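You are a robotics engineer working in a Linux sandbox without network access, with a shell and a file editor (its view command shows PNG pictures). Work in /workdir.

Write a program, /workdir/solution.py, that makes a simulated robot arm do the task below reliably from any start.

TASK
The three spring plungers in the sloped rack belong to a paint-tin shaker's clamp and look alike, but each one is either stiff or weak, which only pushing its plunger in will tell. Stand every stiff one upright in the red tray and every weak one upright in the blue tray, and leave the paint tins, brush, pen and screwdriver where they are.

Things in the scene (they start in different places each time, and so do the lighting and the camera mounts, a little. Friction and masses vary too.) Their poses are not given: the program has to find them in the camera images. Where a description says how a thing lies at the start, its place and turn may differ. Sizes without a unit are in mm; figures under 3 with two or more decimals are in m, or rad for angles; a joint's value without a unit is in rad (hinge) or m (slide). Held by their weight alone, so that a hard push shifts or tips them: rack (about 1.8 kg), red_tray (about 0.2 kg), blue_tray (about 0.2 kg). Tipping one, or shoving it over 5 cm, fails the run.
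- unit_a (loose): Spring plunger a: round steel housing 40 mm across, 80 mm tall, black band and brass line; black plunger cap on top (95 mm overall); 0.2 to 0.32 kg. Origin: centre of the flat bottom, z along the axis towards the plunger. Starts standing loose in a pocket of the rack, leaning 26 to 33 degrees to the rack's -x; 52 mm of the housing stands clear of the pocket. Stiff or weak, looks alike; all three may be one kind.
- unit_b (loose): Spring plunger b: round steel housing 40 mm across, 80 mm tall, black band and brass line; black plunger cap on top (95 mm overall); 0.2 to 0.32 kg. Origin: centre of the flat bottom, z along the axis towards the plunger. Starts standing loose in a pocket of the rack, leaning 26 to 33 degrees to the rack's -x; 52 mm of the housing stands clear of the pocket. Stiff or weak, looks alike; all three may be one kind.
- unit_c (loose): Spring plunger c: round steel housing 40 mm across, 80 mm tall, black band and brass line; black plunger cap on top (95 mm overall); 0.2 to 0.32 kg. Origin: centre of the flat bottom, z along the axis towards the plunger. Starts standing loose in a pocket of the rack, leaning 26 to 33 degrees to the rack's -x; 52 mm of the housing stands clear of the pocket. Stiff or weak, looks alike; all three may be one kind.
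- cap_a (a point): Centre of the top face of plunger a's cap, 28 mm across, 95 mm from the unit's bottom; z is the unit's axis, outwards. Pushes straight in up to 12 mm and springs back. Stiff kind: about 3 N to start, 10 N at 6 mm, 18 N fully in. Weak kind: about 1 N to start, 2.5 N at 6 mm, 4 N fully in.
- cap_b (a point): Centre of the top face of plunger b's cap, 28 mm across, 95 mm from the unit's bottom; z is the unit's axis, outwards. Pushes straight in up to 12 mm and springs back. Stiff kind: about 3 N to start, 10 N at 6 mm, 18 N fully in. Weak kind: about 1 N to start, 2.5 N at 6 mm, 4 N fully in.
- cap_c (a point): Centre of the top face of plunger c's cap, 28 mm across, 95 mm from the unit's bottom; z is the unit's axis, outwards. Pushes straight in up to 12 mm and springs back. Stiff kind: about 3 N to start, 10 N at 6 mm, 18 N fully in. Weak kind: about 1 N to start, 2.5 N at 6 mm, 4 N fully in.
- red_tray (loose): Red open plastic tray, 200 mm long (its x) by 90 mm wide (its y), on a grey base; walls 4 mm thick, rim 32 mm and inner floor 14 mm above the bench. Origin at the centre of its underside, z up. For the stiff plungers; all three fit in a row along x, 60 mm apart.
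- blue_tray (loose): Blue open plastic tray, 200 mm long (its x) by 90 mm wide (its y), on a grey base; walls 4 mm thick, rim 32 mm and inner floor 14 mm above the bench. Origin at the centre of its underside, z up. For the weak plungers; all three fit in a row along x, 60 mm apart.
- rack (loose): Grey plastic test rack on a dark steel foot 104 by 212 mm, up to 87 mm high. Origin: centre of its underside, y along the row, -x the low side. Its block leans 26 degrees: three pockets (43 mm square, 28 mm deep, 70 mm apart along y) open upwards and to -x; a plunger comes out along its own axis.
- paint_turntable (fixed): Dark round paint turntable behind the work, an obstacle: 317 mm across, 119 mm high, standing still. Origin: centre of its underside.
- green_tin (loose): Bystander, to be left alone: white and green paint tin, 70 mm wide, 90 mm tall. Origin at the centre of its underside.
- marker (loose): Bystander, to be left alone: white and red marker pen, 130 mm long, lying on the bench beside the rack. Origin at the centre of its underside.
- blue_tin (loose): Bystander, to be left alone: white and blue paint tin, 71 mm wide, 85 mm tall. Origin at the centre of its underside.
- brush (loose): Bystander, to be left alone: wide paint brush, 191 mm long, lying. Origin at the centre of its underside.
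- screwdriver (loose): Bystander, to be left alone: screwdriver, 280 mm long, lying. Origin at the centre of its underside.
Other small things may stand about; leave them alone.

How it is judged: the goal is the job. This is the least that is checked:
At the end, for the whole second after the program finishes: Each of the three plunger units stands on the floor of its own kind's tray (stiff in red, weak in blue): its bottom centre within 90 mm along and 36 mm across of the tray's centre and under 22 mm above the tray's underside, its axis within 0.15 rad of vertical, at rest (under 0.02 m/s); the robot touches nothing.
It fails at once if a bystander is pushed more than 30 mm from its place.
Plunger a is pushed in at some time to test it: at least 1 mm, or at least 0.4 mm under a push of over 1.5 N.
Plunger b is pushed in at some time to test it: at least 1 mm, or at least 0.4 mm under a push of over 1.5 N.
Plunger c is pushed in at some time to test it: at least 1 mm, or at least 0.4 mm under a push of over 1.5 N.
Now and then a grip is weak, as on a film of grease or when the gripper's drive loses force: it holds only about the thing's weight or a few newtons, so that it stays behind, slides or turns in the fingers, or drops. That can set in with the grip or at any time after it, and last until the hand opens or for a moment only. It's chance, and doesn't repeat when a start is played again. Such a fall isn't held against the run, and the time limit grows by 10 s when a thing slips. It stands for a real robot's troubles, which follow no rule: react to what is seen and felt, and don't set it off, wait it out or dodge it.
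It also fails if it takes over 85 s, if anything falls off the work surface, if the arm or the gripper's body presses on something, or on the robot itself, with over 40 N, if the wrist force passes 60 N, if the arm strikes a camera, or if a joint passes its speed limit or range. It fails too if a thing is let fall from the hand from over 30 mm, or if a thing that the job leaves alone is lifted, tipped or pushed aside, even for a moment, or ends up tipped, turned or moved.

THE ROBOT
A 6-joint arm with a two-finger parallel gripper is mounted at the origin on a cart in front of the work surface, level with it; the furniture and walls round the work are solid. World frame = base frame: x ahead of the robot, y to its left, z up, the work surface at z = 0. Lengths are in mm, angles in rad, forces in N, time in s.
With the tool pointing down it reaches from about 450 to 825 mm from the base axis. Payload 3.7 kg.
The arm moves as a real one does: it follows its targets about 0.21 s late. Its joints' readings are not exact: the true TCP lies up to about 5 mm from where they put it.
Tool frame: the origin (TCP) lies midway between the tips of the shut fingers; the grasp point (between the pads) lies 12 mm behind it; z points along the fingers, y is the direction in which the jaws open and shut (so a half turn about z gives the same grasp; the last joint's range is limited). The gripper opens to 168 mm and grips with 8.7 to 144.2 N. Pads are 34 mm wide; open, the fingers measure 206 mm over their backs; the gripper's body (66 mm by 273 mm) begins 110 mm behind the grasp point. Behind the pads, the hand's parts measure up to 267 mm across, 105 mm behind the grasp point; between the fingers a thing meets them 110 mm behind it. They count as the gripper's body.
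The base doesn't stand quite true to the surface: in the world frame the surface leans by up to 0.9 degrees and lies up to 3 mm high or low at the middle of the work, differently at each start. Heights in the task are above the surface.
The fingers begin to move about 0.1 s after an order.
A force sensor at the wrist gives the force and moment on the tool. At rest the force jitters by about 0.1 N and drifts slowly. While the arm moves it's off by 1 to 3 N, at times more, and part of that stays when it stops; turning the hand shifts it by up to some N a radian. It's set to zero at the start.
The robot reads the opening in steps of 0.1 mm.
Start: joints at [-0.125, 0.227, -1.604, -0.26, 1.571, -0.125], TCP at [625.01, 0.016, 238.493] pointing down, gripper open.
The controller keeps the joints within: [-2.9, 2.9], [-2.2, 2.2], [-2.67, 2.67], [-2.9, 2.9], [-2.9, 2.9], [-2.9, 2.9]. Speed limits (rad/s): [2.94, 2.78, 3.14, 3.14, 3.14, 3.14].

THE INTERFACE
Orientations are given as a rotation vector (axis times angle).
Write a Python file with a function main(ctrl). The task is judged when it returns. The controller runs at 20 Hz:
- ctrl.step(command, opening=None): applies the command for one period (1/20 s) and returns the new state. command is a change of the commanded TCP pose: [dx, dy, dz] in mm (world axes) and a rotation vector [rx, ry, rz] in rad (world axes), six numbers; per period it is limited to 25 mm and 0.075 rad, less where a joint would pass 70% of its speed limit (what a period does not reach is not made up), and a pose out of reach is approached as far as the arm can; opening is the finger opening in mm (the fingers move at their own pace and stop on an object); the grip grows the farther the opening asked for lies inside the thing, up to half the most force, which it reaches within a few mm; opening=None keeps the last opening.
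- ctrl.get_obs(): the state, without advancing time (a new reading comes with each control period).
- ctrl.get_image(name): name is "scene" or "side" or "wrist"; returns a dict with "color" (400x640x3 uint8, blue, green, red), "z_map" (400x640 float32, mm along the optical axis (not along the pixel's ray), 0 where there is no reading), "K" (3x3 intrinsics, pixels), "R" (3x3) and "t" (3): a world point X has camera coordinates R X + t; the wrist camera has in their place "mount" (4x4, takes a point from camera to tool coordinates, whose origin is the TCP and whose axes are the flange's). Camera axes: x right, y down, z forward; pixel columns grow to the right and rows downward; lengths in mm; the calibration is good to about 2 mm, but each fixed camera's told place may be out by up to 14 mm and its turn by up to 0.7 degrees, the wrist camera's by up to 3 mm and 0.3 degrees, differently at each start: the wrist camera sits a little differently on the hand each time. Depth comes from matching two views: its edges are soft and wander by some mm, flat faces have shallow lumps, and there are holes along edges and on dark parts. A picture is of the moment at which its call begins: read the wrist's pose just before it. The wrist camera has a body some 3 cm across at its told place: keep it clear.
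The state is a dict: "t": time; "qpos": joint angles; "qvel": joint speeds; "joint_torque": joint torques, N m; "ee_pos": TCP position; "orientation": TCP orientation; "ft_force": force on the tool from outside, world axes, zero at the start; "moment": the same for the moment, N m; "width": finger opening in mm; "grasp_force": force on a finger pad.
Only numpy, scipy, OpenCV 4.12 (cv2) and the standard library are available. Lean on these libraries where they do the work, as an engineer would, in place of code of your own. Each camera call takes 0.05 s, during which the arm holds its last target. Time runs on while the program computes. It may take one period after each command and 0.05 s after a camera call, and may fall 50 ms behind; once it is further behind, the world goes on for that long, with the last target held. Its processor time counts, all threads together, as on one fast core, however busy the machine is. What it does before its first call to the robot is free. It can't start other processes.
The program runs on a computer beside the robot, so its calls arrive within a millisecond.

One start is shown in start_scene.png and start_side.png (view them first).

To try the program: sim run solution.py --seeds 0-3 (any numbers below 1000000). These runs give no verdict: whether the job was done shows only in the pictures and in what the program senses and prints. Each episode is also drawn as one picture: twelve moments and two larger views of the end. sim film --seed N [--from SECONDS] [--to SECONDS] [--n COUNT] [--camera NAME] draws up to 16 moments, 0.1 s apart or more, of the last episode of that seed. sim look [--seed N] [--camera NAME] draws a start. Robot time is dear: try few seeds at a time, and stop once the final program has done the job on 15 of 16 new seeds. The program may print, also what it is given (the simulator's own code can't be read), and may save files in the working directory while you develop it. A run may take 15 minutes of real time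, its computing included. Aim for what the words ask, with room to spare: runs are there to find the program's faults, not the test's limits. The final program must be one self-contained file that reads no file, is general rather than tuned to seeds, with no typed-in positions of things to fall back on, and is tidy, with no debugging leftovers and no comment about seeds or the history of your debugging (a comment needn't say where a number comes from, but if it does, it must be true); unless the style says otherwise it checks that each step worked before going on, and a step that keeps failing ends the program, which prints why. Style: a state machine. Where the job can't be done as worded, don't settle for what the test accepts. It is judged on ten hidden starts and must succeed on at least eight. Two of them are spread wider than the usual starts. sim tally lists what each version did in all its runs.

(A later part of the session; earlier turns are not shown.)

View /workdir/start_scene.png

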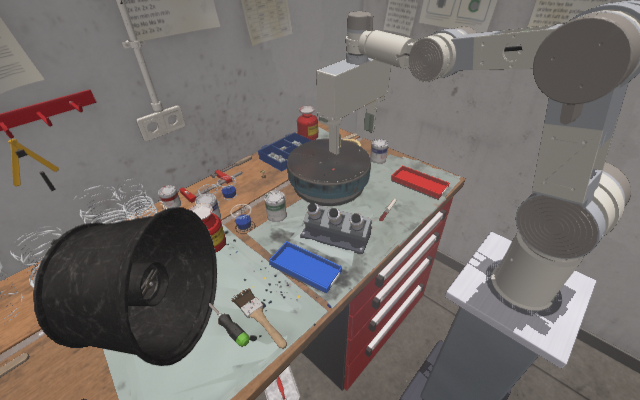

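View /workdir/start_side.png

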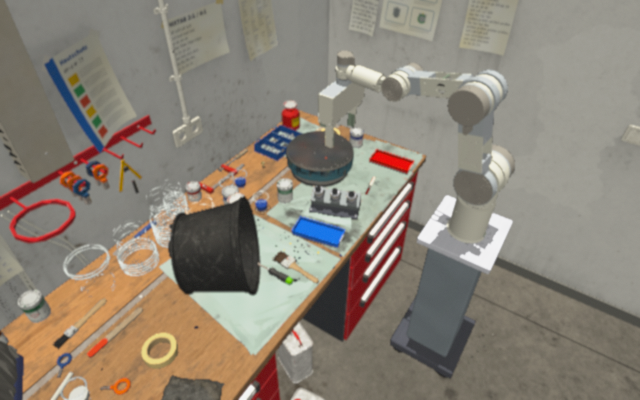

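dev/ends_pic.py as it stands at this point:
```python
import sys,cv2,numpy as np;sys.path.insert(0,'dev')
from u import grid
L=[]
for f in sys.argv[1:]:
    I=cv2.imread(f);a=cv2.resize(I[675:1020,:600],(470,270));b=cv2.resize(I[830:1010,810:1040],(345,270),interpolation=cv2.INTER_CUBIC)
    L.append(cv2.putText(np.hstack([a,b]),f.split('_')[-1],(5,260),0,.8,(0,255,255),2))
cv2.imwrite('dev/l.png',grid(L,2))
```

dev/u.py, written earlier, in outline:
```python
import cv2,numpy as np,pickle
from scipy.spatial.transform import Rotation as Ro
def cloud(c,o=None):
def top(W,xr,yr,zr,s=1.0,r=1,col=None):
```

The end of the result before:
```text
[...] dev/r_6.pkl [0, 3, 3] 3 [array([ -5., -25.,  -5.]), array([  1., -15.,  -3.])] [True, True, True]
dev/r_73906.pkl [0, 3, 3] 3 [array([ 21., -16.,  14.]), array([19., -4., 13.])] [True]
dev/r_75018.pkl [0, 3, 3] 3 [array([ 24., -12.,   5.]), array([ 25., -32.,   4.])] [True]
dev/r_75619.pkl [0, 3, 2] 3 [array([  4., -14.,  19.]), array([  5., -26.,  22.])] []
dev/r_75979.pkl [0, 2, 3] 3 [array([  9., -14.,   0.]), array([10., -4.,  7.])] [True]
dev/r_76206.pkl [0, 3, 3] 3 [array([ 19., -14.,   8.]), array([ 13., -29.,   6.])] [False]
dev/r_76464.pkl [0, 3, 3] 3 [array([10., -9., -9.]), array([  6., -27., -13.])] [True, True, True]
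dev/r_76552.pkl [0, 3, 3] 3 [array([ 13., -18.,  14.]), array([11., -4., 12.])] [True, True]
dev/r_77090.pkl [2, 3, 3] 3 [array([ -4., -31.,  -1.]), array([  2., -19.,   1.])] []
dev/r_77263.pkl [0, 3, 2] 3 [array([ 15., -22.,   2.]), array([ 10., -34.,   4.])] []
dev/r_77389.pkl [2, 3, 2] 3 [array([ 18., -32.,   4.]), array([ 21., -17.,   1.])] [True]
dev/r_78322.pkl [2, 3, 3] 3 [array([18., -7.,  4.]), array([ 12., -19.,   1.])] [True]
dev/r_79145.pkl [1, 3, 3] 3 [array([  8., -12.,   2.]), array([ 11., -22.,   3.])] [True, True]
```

```bash
cd /workdir; sim run solution.py --seeds 200-215 | grep -v "drawn\|printed:\|stands in the" ; python3 dev/ends_pic.py pics/film_*_20[0-7].png; mv dev/l.png dev/v.png; python3 dev/ends_pic.py pics/film_*_20[89].png pics/film_*_21?.png
```

View /workdir/dev/v.png

View /workdir/dev/l.png

```text
seed 200: ran (48.38 s, 0.82 s of it while the program computed)
  peaks (forces smoothed over 0.04 s; joint_speed as a share of its limit): {'wrist_N': 13.69, 'joint_speed': 0.31}
     11.8 s  plunger 1 is stiff: 8.1 N at 4.2 mm
     15.0 s  plunger 2 is stiff: 8.1 N at 4.1 mm
     18.1 s  plunger 3 is stiff: 7.7 N at 3.8 mm
     47.0 s  done: all three plungers stand in their trays
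seed 201: ran (54.62 s, 0.77 s of it while the program computed)
  peaks (forces smoothed over 0.04 s; joint_speed as a share of its limit): {'wrist_N': 21.8, 'joint_speed': 0.36}
     11.6 s  plunger 1 is weak: 3.2 N at 8.1 mm
     14.8 s  plunger 2 is stiff: 8.1 N at 3.6 mm
     18.2 s  plunger 3 is weak: 3.2 N at 8.1 mm
     53.3 s  done: all three plungers stand in their trays
seed 202: ran (48.24 s, 0.29 s of it while the program computed)
  peaks (forces smoothed over 0.04 s; joint_speed as a share of its limit): {'wrist_N': 11.31, 'joint_speed': 0.31}
     10.8 s  plunger 1 is weak: 3.1 N at 7.8 mm
     14.3 s  plunger 2 is weak: 2.9 N at 7.8 mm
     17.9 s  plunger 3 is weak: 3.0 N at 7.7 mm
     46.9 s  done: all three plungers stand in their trays
seed 203: ran (47.92 s, 0.32 s of it while the program computed)
  peaks (forces smoothed over 0.04 s; joint_speed as a share of its limit): {'wrist_N': 11.34, 'joint_speed': 0.31}
      9.9 s  plunger 1 is weak: 3.1 N at 8.0 mm
     13.1 s  plunger 2 is stiff: 8.4 N at 4.8 mm
     16.3 s  plunger 3 is stiff: 8.2 N at 4.7 mm
     46.6 s  done: all three plungers stand in their trays
seed 204: ran (56.54 s, 0.34 s of it while the program computed)
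  peaks (forces smoothed over 0.04 s; joint_speed as a share of its limit): {'wrist_N': 13.45, 'joint_speed': 0.34}
     10.9 s  plunger 1 is weak: 3.2 N at 7.8 mm
     14.3 s  plunger 2 is stiff: 8.1 N at 3.8 mm
     17.7 s  plunger 3 is stiff: 8.4 N at 3.6 mm
     55.2 s  done: all three plungers stand in their trays
seed 205: ran (49.0 s, 0.3 s of it while the program computed)
  peaks (forces smoothed over 0.04 s; joint_speed as a share of its limit): {'wrist_N': 13.91, 'joint_speed': 0.33}
      9.9 s  plunger 1 is stiff: 8.2 N at 4.9 mm
     13.4 s  plunger 2 is weak: 3.1 N at 7.8 mm
     17.0 s  plunger 3 is weak: 3.1 N at 7.8 mm
     47.6 s  done: all three plungers stand in their trays
seed 206: ran (53.58 s, 0.33 s of it while the program computed)
  peaks (forces smoothed over 0.04 s; joint_speed as a share of its limit): {'wrist_N': 14.72, 'joint_speed': 0.24}
     10.8 s  plunger 1 is weak: 2.9 N at 7.7 mm
     14.3 s  plunger 2 is weak: 2.9 N at 7.7 mm
     17.9 s  plunger 3 is weak: 3.1 N at 7.7 mm
     40.7 s  plunger 1: slid in the fingers when lifted
     52.2 s  done: all three plungers stand in their trays
seed 207: ran (55.13 s, 0.48 s of it while the program computed)
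  peaks (forces smoothed over 0.04 s; joint_speed as a share of its limit): {'wrist_N': 13.68, 'joint_speed': 0.36}
     11.8 s  plunger 1 is stiff: 8.0 N at 4.3 mm
     15.0 s  plunger 2 is stiff: 8.1 N at 4.2 mm
     18.6 s  plunger 3 is weak: 3.3 N at 8.0 mm
     53.8 s  done: all three plungers stand in their trays
seed 208: ran (46.54 s, 0.44 s of it while the program computed)
  peaks (forces smoothed over 0.04 s; joint_speed as a share of its limit): {'wrist_N': 12.17, 'joint_speed': 0.33}
     10.2 s  plunger 1 is stiff: 7.9 N at 4.0 mm
     13.6 s  plunger 2 is stiff: 8.6 N at 4.5 mm
     17.0 s  plunger 3 is stiff: 7.7 N at 3.8 mm
     45.2 s  done: all three plungers stand in their trays
seed 209: ran (50.25 s, 0.2 s of it while the program computed)
  peaks (forces smoothed over 0.04 s; joint_speed as a share of its limit): {'wrist_N': 15.11, 'joint_speed': 0.34}
      9.7 s  plunger 1 is stiff: 8.1 N at 4.1 mm
     12.8 s  plunger 2 is stiff: 7.9 N at 4.1 mm
     15.9 s  plunger 3 is weak: 3.1 N at 8.3 mm
     48.9 s  done: all three plungers stand in their trays
seed 210: ran (50.09 s, 0.34 s of it while the program computed)
  peaks (forces smoothed over 0.04 s; joint_speed as a share of its limit): {'wrist_N': 11.95, 'joint_speed': 0.3}
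     10.1 s  plunger 1 is weak: 3.0 N at 7.8 mm
     13.3 s  plunger 2 is stiff: 7.9 N at 4.4 mm
     16.6 s  plunger 3 is weak: 3.3 N at 8.0 mm
     48.7 s  done: all three plungers stand in their trays
seed 211: ran (53.86 s, 0.26 s of it while the program computed)
  peaks (forces smoothed over 0.04 s; joint_speed as a share of its limit): {'wrist_N': 16.79, 'joint_speed': 0.33}
      9.6 s  plunger 1 is weak: 3.2 N at 8.4 mm
     12.8 s  plunger 2 is weak: 3.3 N at 8.4 mm
     16.0 s  plunger 3 is weak: 3.5 N at 8.4 mm
     52.5 s  done: all three plungers stand in their trays
seed 212: ran (54.76 s, 0.71 s of it while the program computed)
  peaks (forces smoothed over 0.04 s; joint_speed as a share of its limit): {'wrist_N': 16.6, 'joint_speed': 0.39}
     10.2 s  plunger 1 is weak: 3.1 N at 8.1 mm
     13.6 s  plunger 2 is weak: 3.2 N at 8.1 mm
     17.0 s  plunger 3 is weak: 3.2 N at 8.1 mm
     53.4 s  done: all three plungers stand in their trays
seed 213: ran (49.99 s, 0.59 s of it while the program computed)
  peaks (forces smoothed over 0.04 s; joint_speed as a share of its limit): {'wrist_N': 16.24, 'joint_speed': 0.31}
     10.3 s  plunger 1 is stiff: 8.3 N at 4.4 mm
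     13.4 s  plunger 2 is stiff: 8.9 N at 4.9 mm
     16.7 s  plunger 3 is weak: 3.2 N at 8.4 mm
     48.6 s  done: all three plungers stand in their trays
seed 214: ran (49.01 s, 0.56 s of it while the program computed)
  peaks (forces smoothed over 0.04 s; joint_speed as a share of its limit): {'wrist_N': 14.17, 'joint_speed': 0.32}
      9.9 s  plunger 1 is stiff: 8.1 N at 4.0 mm
     13.2 s  plunger 2 is weak: 3.3 N at 8.0 mm
     16.3 s  plunger 3 is stiff: 7.7 N at 3.2 mm
     47.7 s  done: all three plungers stand in their trays
seed 215: ran (45.89 s, 0.39 s of it while the program computed)
  peaks (forces smoothed over 0.04 s; joint_speed as a share of its limit): {'wrist_N': 16.17, 'joint_speed': 0.28}
     10.1 s  plunger 1 is stiff: 8.0 N at 4.8 mm
     13.1 s  plunger 2 is stiff: 7.8 N at 3.4 mm
     16.2 s  plunger 3 is stiff: 8.0 N at 3.4 mm
     44.5 s  done: all three plungers stand in their trays
16 run
```

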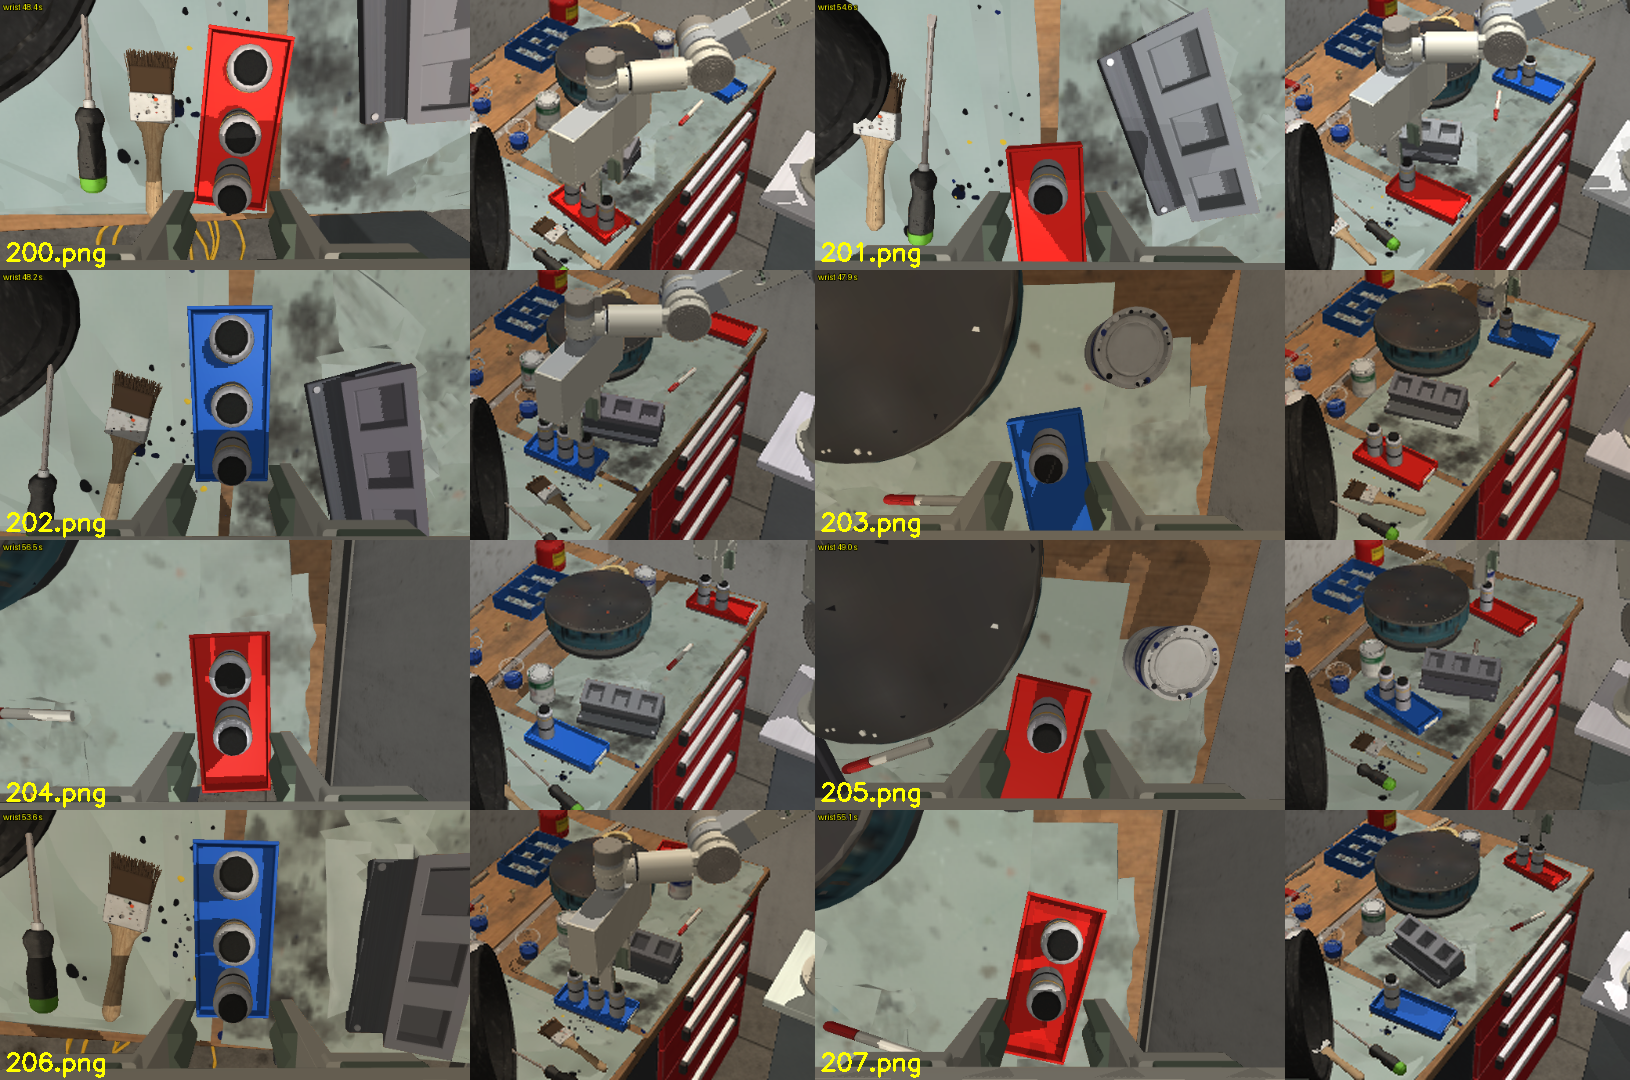

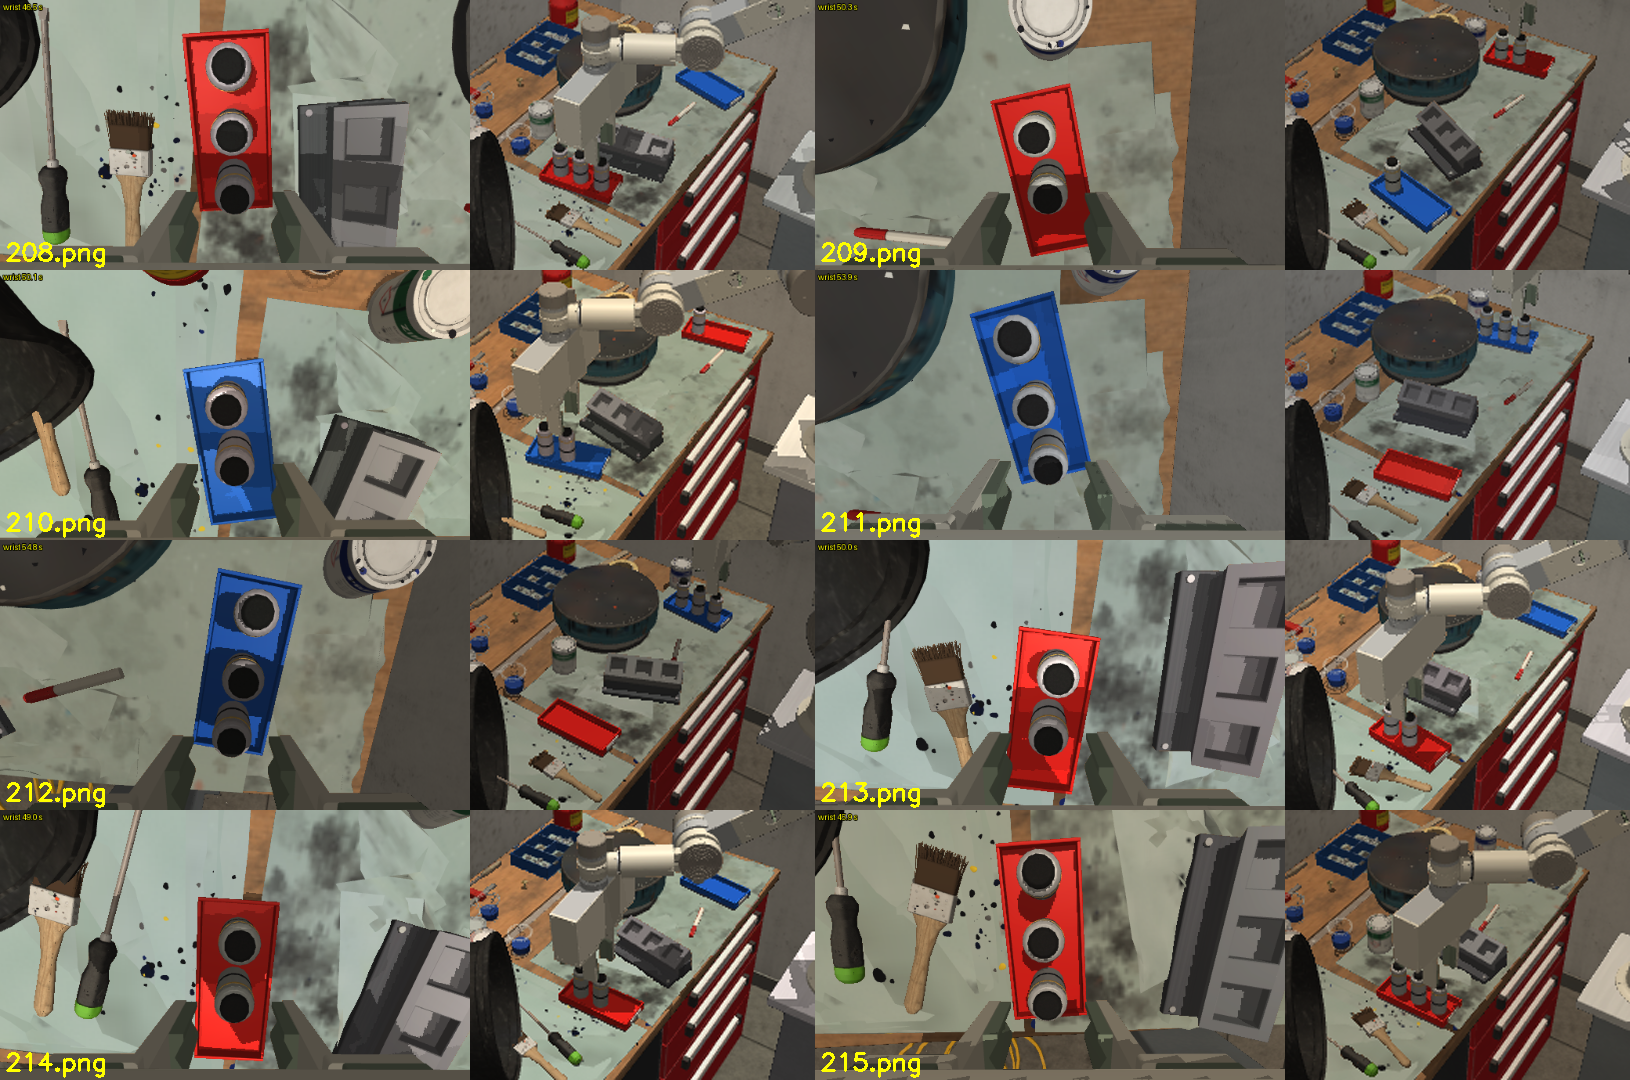

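```bash
cd /workdir; sim tally | cut -c1-220; grep -n -i "seed\|debug\|open(" solution.py; rm -f dev/*.pkl; rm -rf __pycache__
```

```text
version 1, dev/grab.py: 1 runs, on seeds 0; peak wrist force 0 N, highest fall 0 mm, largest shift of a thing to be left alone 0 mm
version 2, dev/ex1.py: 1 runs, on seeds 0; peak wrist force 2 N, highest fall 0 mm, largest shift of a thing to be left alone 0 mm
version 3, dev/rec.py: 7 runs, on seeds 0-6; peak wrist force 20 N, highest fall 0 mm, largest shift of a thing to be left alone 5 mm
version 4, dev/drop.py: 4 runs, on seeds 7-10; peak wrist force 62 N, highest fall 4 mm, largest shift of a thing to be left alone 2 mm
version 5, dev/drop.py: 4 runs, on seeds 7-10; peak wrist force 60 N, highest fall 33 mm, largest shift of a thing to be left alone 5 mm
version 6, dev/drop.py: 6 runs, on seeds 7,9,11-14; peak wrist force 14 N, highest fall 124 mm, largest shift of a thing to be left alone 81 mm
version 7, dev/drop.py: 10 runs, on seeds 7,9,14-19; peak wrist force 30 N, highest fall 77 mm, largest shift of a thing to be left alone 25 mm
version 8, dev/drop.py: 4 runs, on seeds 9,17-18; peak wrist force 16 N, highest fall 42 mm, largest shift of a thing to be left alone 1 mm
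version 9, dev/ends.py: 5 runs, on seeds 12,14,18; peak wrist force 30 N, highest fall 150 mm, largest shift of a thing to be left alone 2 mm
version 10, solution.py: 8 runs, on seeds 100-107; peak wrist force 17 N, highest fall 0 mm, largest shift of a thing to be left alone 4 mm
version 11, dev/rec.py: 1 runs, on seeds 106; peak wrist force 16 N, highest fall 0 mm, largest shift of a thing to be left alone 0 mm
version 12, solution.py as it stands: 16 runs, on seeds 200-215; peak wrist force 22 N, highest fall 0 mm, largest shift of a thing to be left alone 7 mm
```

```bash
cd /workdir; python3 - <<'E'
import subprocess,cv2,numpy as np,sys
sys.path.insert(0,'dev');from u import grid
T={200:48,201:54,202:48,203:47,204:56,205:48,206:53,207:55,208:46,209:50,210:50,211:53,212:54,213:49,214:48,215:45}
def fr(s,t):
    o=subprocess.run(f'sim film --seed {s} --from {t} --to {t+.1} --n 1 --camera scene',shell=True,capture_output=True,text=True).stdout
    return cv2.imread(o.split()[-1])
L=[]
for s,t in T.items():
    a,b=fr(s,0),fr(s,t);print(s,a.shape)
    cv2.imwrite(f'dev/a{s}.png',a);cv2.imwrite(f'dev/b{s}.png',b)
    g=lambda i:cv2.cvtColor(i,6)
    c=np.dstack([g(a),g(a),g(b)]);h,w=c.shape[:2]
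    L.append(cv2.putText(cv2.resize(c[int(h*.3):int(h*.9),int(w*.2):int(w*.8)],(480,360),interpolation=cv2.INTER_CUBIC),str(s),(5,25),0,.8,(0,255,255),2))
cv2.imwrite('dev/v.png',grid(L,4))
E
```

View /workdir/dev/v.png

```text
200 (450, 1200, 3)
201 (450, 1200, 3)
202 (450, 1200, 3)
203 (450, 1200, 3)
204 (450, 1200, 3)
205 (450, 1200, 3)
206 (450, 1200, 3)
207 (450, 1200, 3)
208 (450, 1200, 3)
209 (450, 1200, 3)
210 (450, 1200, 3)
211 (450, 1200, 3)
212 (450, 1200, 3)
213 (450, 1200, 3)
214 (450, 1200, 3)
215 (450, 1200, 3)
```

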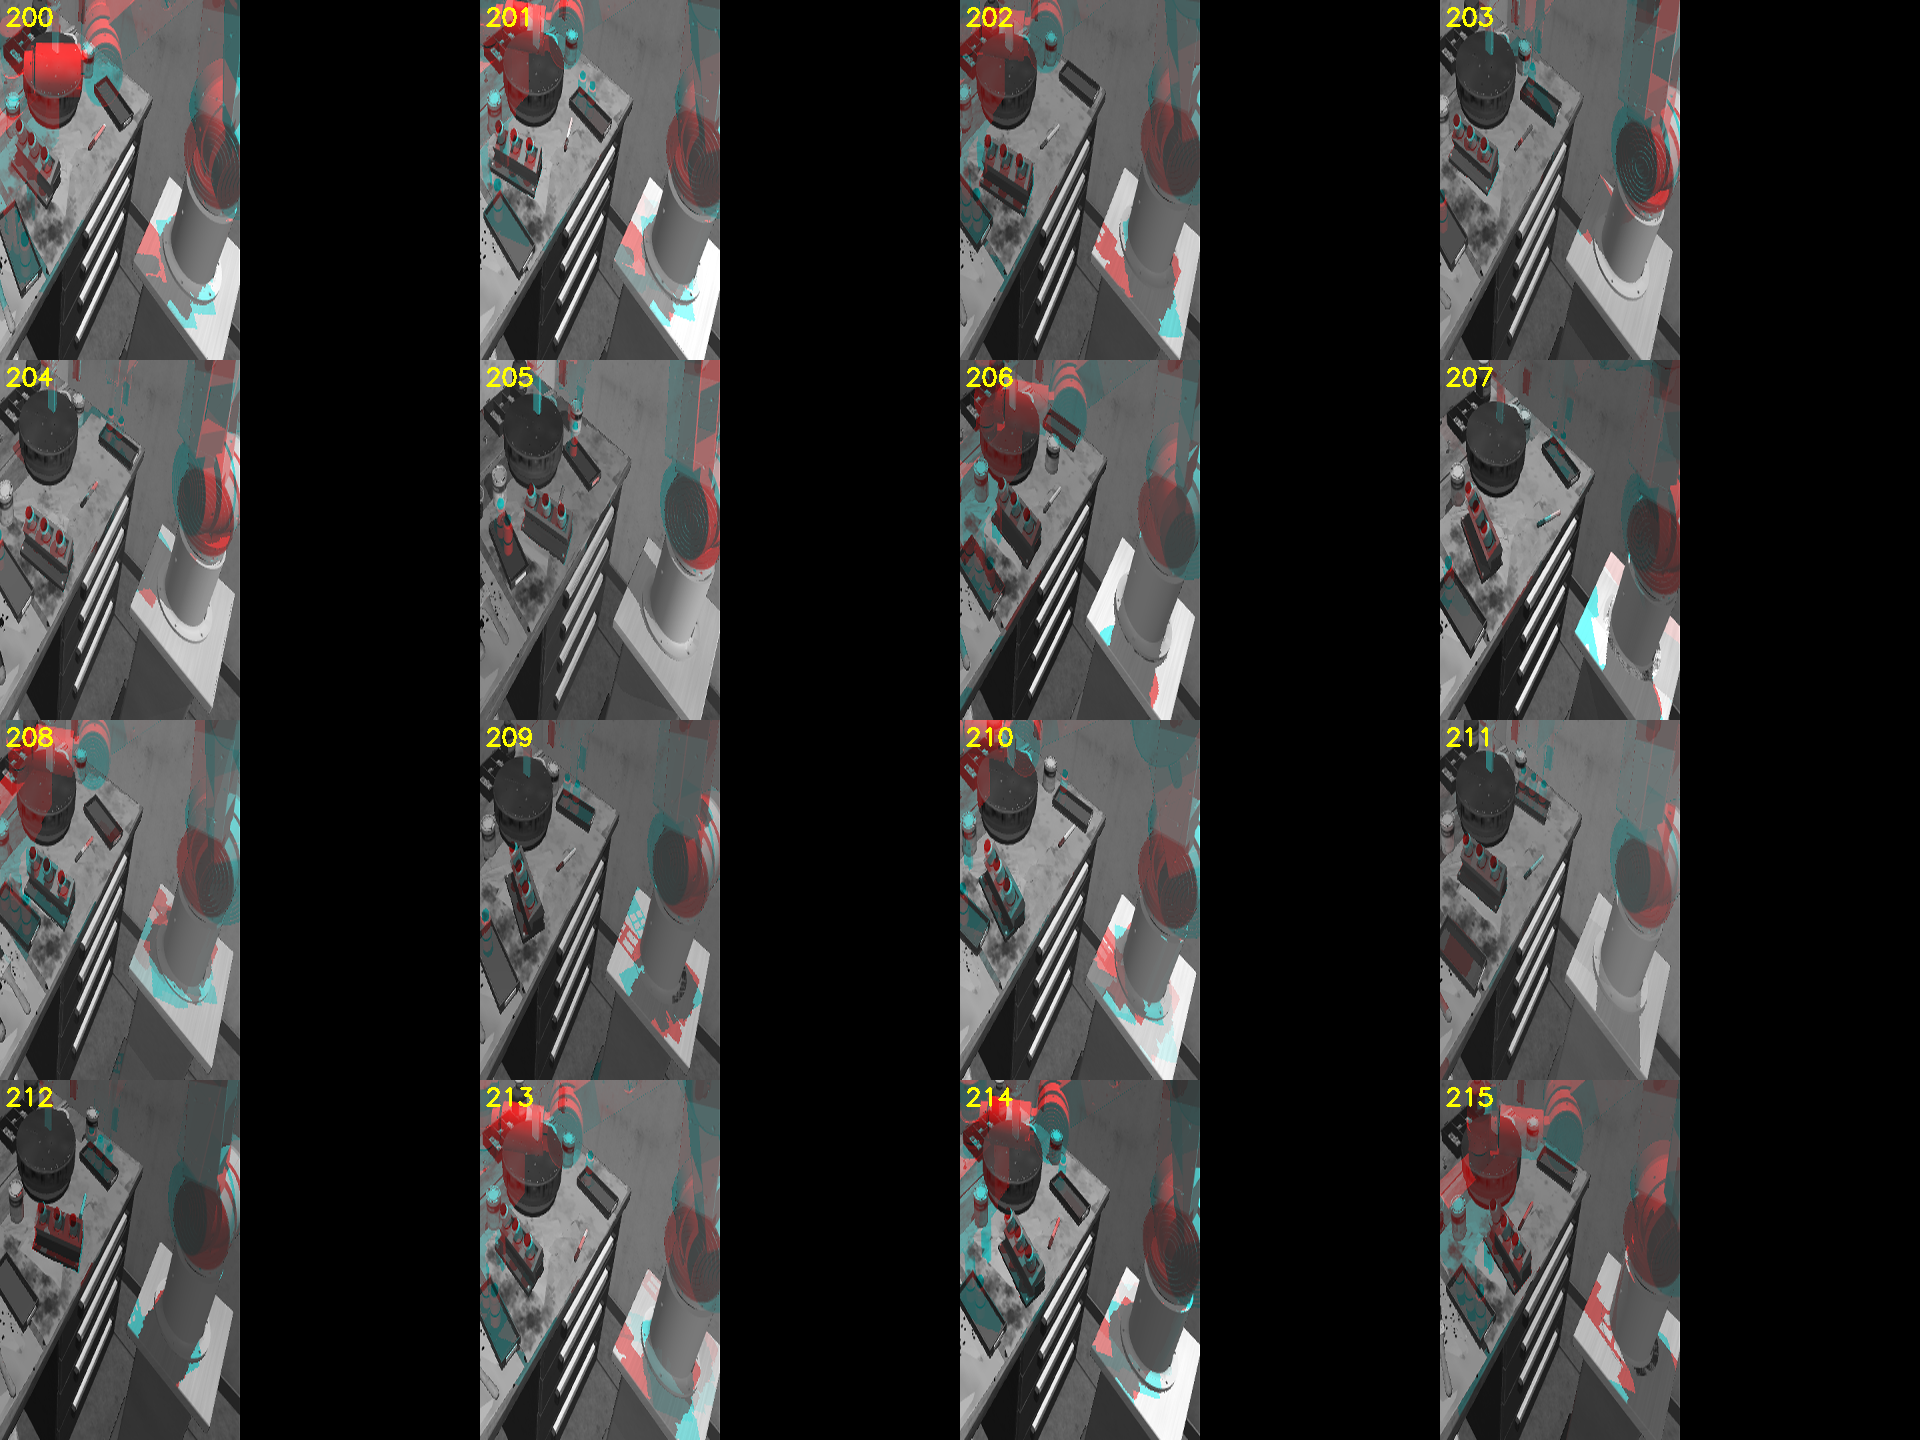

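```bash
cd /workdir; python3 - <<'E'
import cv2,numpy as np,sys
sys.path.insert(0,'dev');from u import grid
L=[]
for s in range(200,216):
    g=lambda i:cv2.cvtColor(cv2.imread(f'dev/{i}{s}.png'),6)
    c=np.dstack([g('a'),g('a'),g('b')])[150:400,140:470]
    L.append(cv2.putText(cv2.resize(cv2.convertScaleAbs(c,alpha=1.3),None,fx=1.9,fy=1.9,interpolation=cv2.INTER_CUBIC),str(s),(5,25),0,.8,(0,255,255),2))
cv2.imwrite('dev/v.png',grid(L,4))
E
```

View /workdir/dev/v.png

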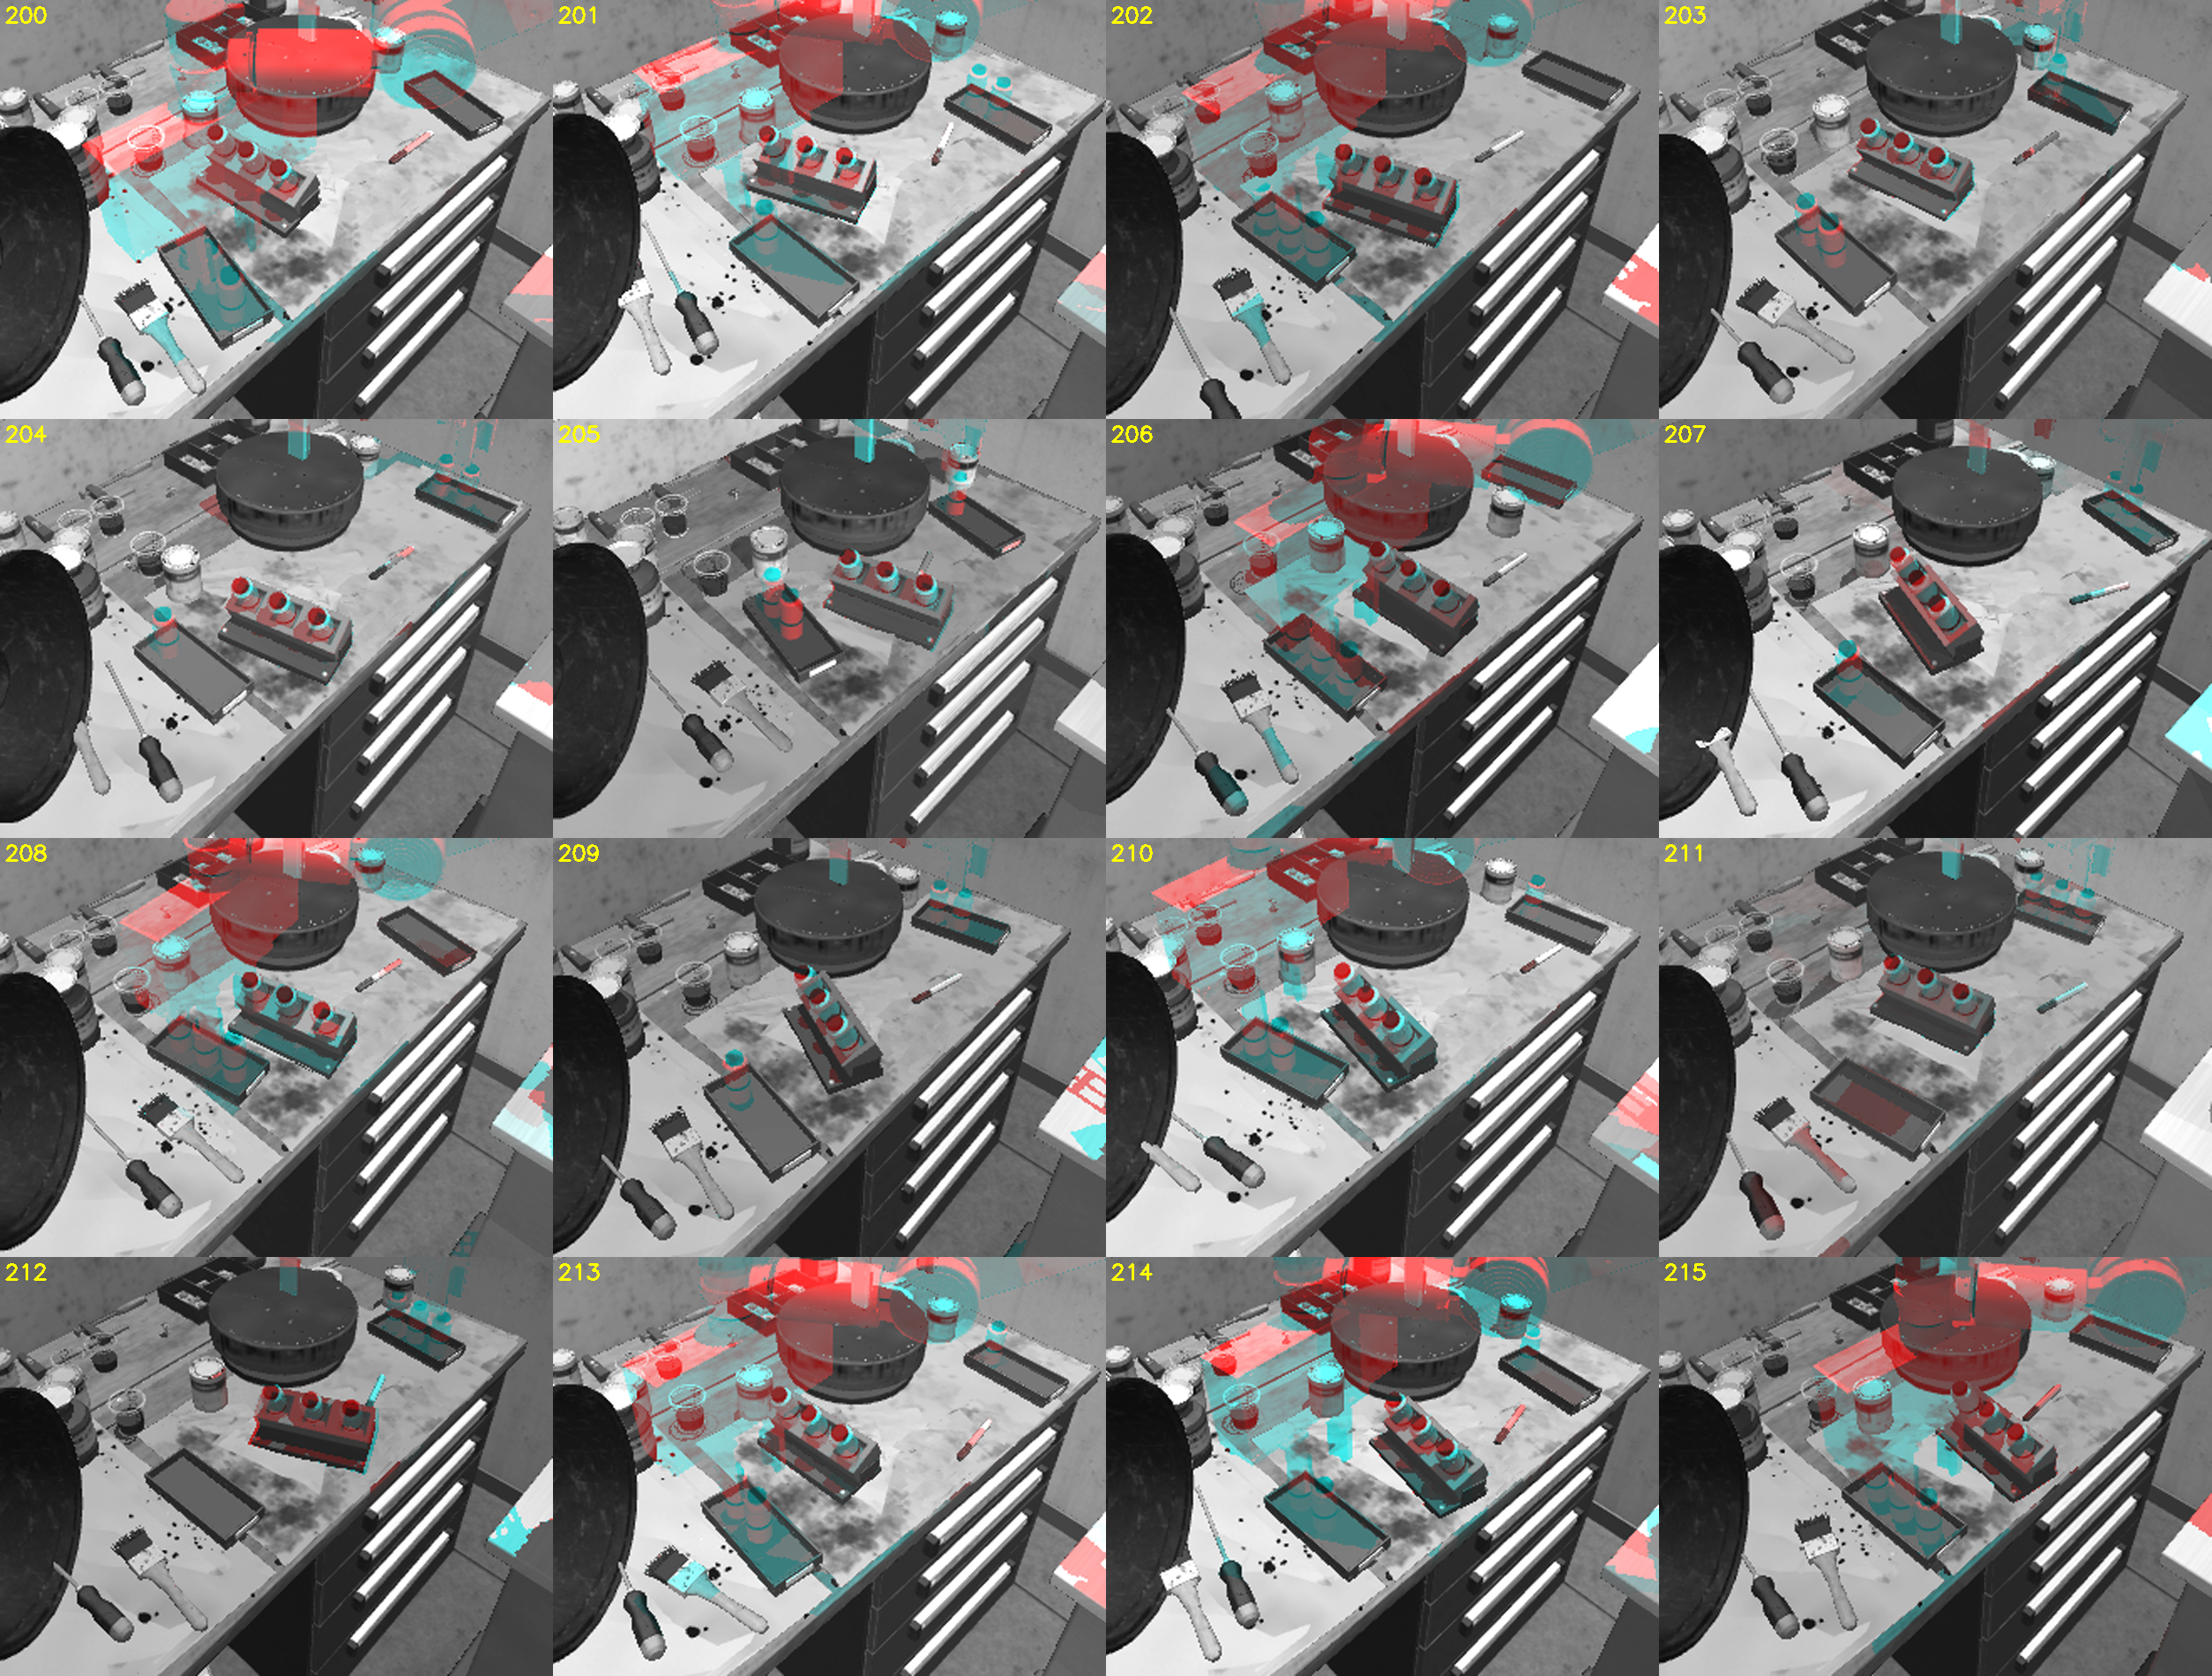

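```bash
cd /workdir && sim tally; python3 -m py_compile solution.py && echo ok; wc -l solution.py; grep -n -i -E "seed|debug|open\(|imwrite|pickle|TODO" solution.py; grep -n "^import\|^from" solution.py
```

```text
version 1, dev/grab.py: 1 runs, on seeds 0; peak wrist force 0 N, highest fall 0 mm, largest shift of a thing to be left alone 0 mm
version 2, dev/ex1.py: 1 runs, on seeds 0; peak wrist force 2 N, highest fall 0 mm, largest shift of a thing to be left alone 0 mm
version 3, dev/rec.py: 7 runs, on seeds 0-6; peak wrist force 20 N, highest fall 0 mm, largest shift of a thing to be left alone 5 mm
version 4, dev/drop.py: 4 runs, on seeds 7-10; peak wrist force 62 N, highest fall 4 mm, largest shift of a thing to be left alone 2 mm
version 5, dev/drop.py: 4 runs, on seeds 7-10; peak wrist force 60 N, highest fall 33 mm, largest shift of a thing to be left alone 5 mm
version 6, dev/drop.py: 6 runs, on seeds 7,9,11-14; peak wrist force 14 N, highest fall 124 mm, largest shift of a thing to be left alone 81 mm
version 7, dev/drop.py: 10 runs, on seeds 7,9,14-19; peak wrist force 30 N, highest fall 77 mm, largest shift of a thing to be left alone 25 mm
version 8, dev/drop.py: 4 runs, on seeds 9,17-18; peak wrist force 16 N, highest fall 42 mm, largest shift of a thing to be left alone 1 mm
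version 9, dev/ends.py: 5 runs, on seeds 12,14,18; peak wrist force 30 N, highest fall 150 mm, largest shift of a thing to be left alone 2 mm
version 10, solution.py: 8 runs, on seeds 100-107; peak wrist force 17 N, highest fall 0 mm, largest shift of a thing to be left alone 4 mm
version 11, dev/rec.py: 1 runs, on seeds 106; peak wrist force 16 N, highest fall 0 mm, largest shift of a thing to be left alone 0 mm
version 12, solution.py as it stands: 16 runs, on seeds 200-215; peak wrist force 22 N, highest fall 0 mm, largest shift of a thing to be left alone 7 mm
ok
1385 solution.py
8:from collections import Counter, namedtuple
9:from dataclasses import dataclass
10:from itertools import product
12:import cv2
13:import numpy as np
14:from scipy.optimize import least_squares
15:from scipy.spatial import cKDTree
16:from scipy.spatial.transform import Rotation
```

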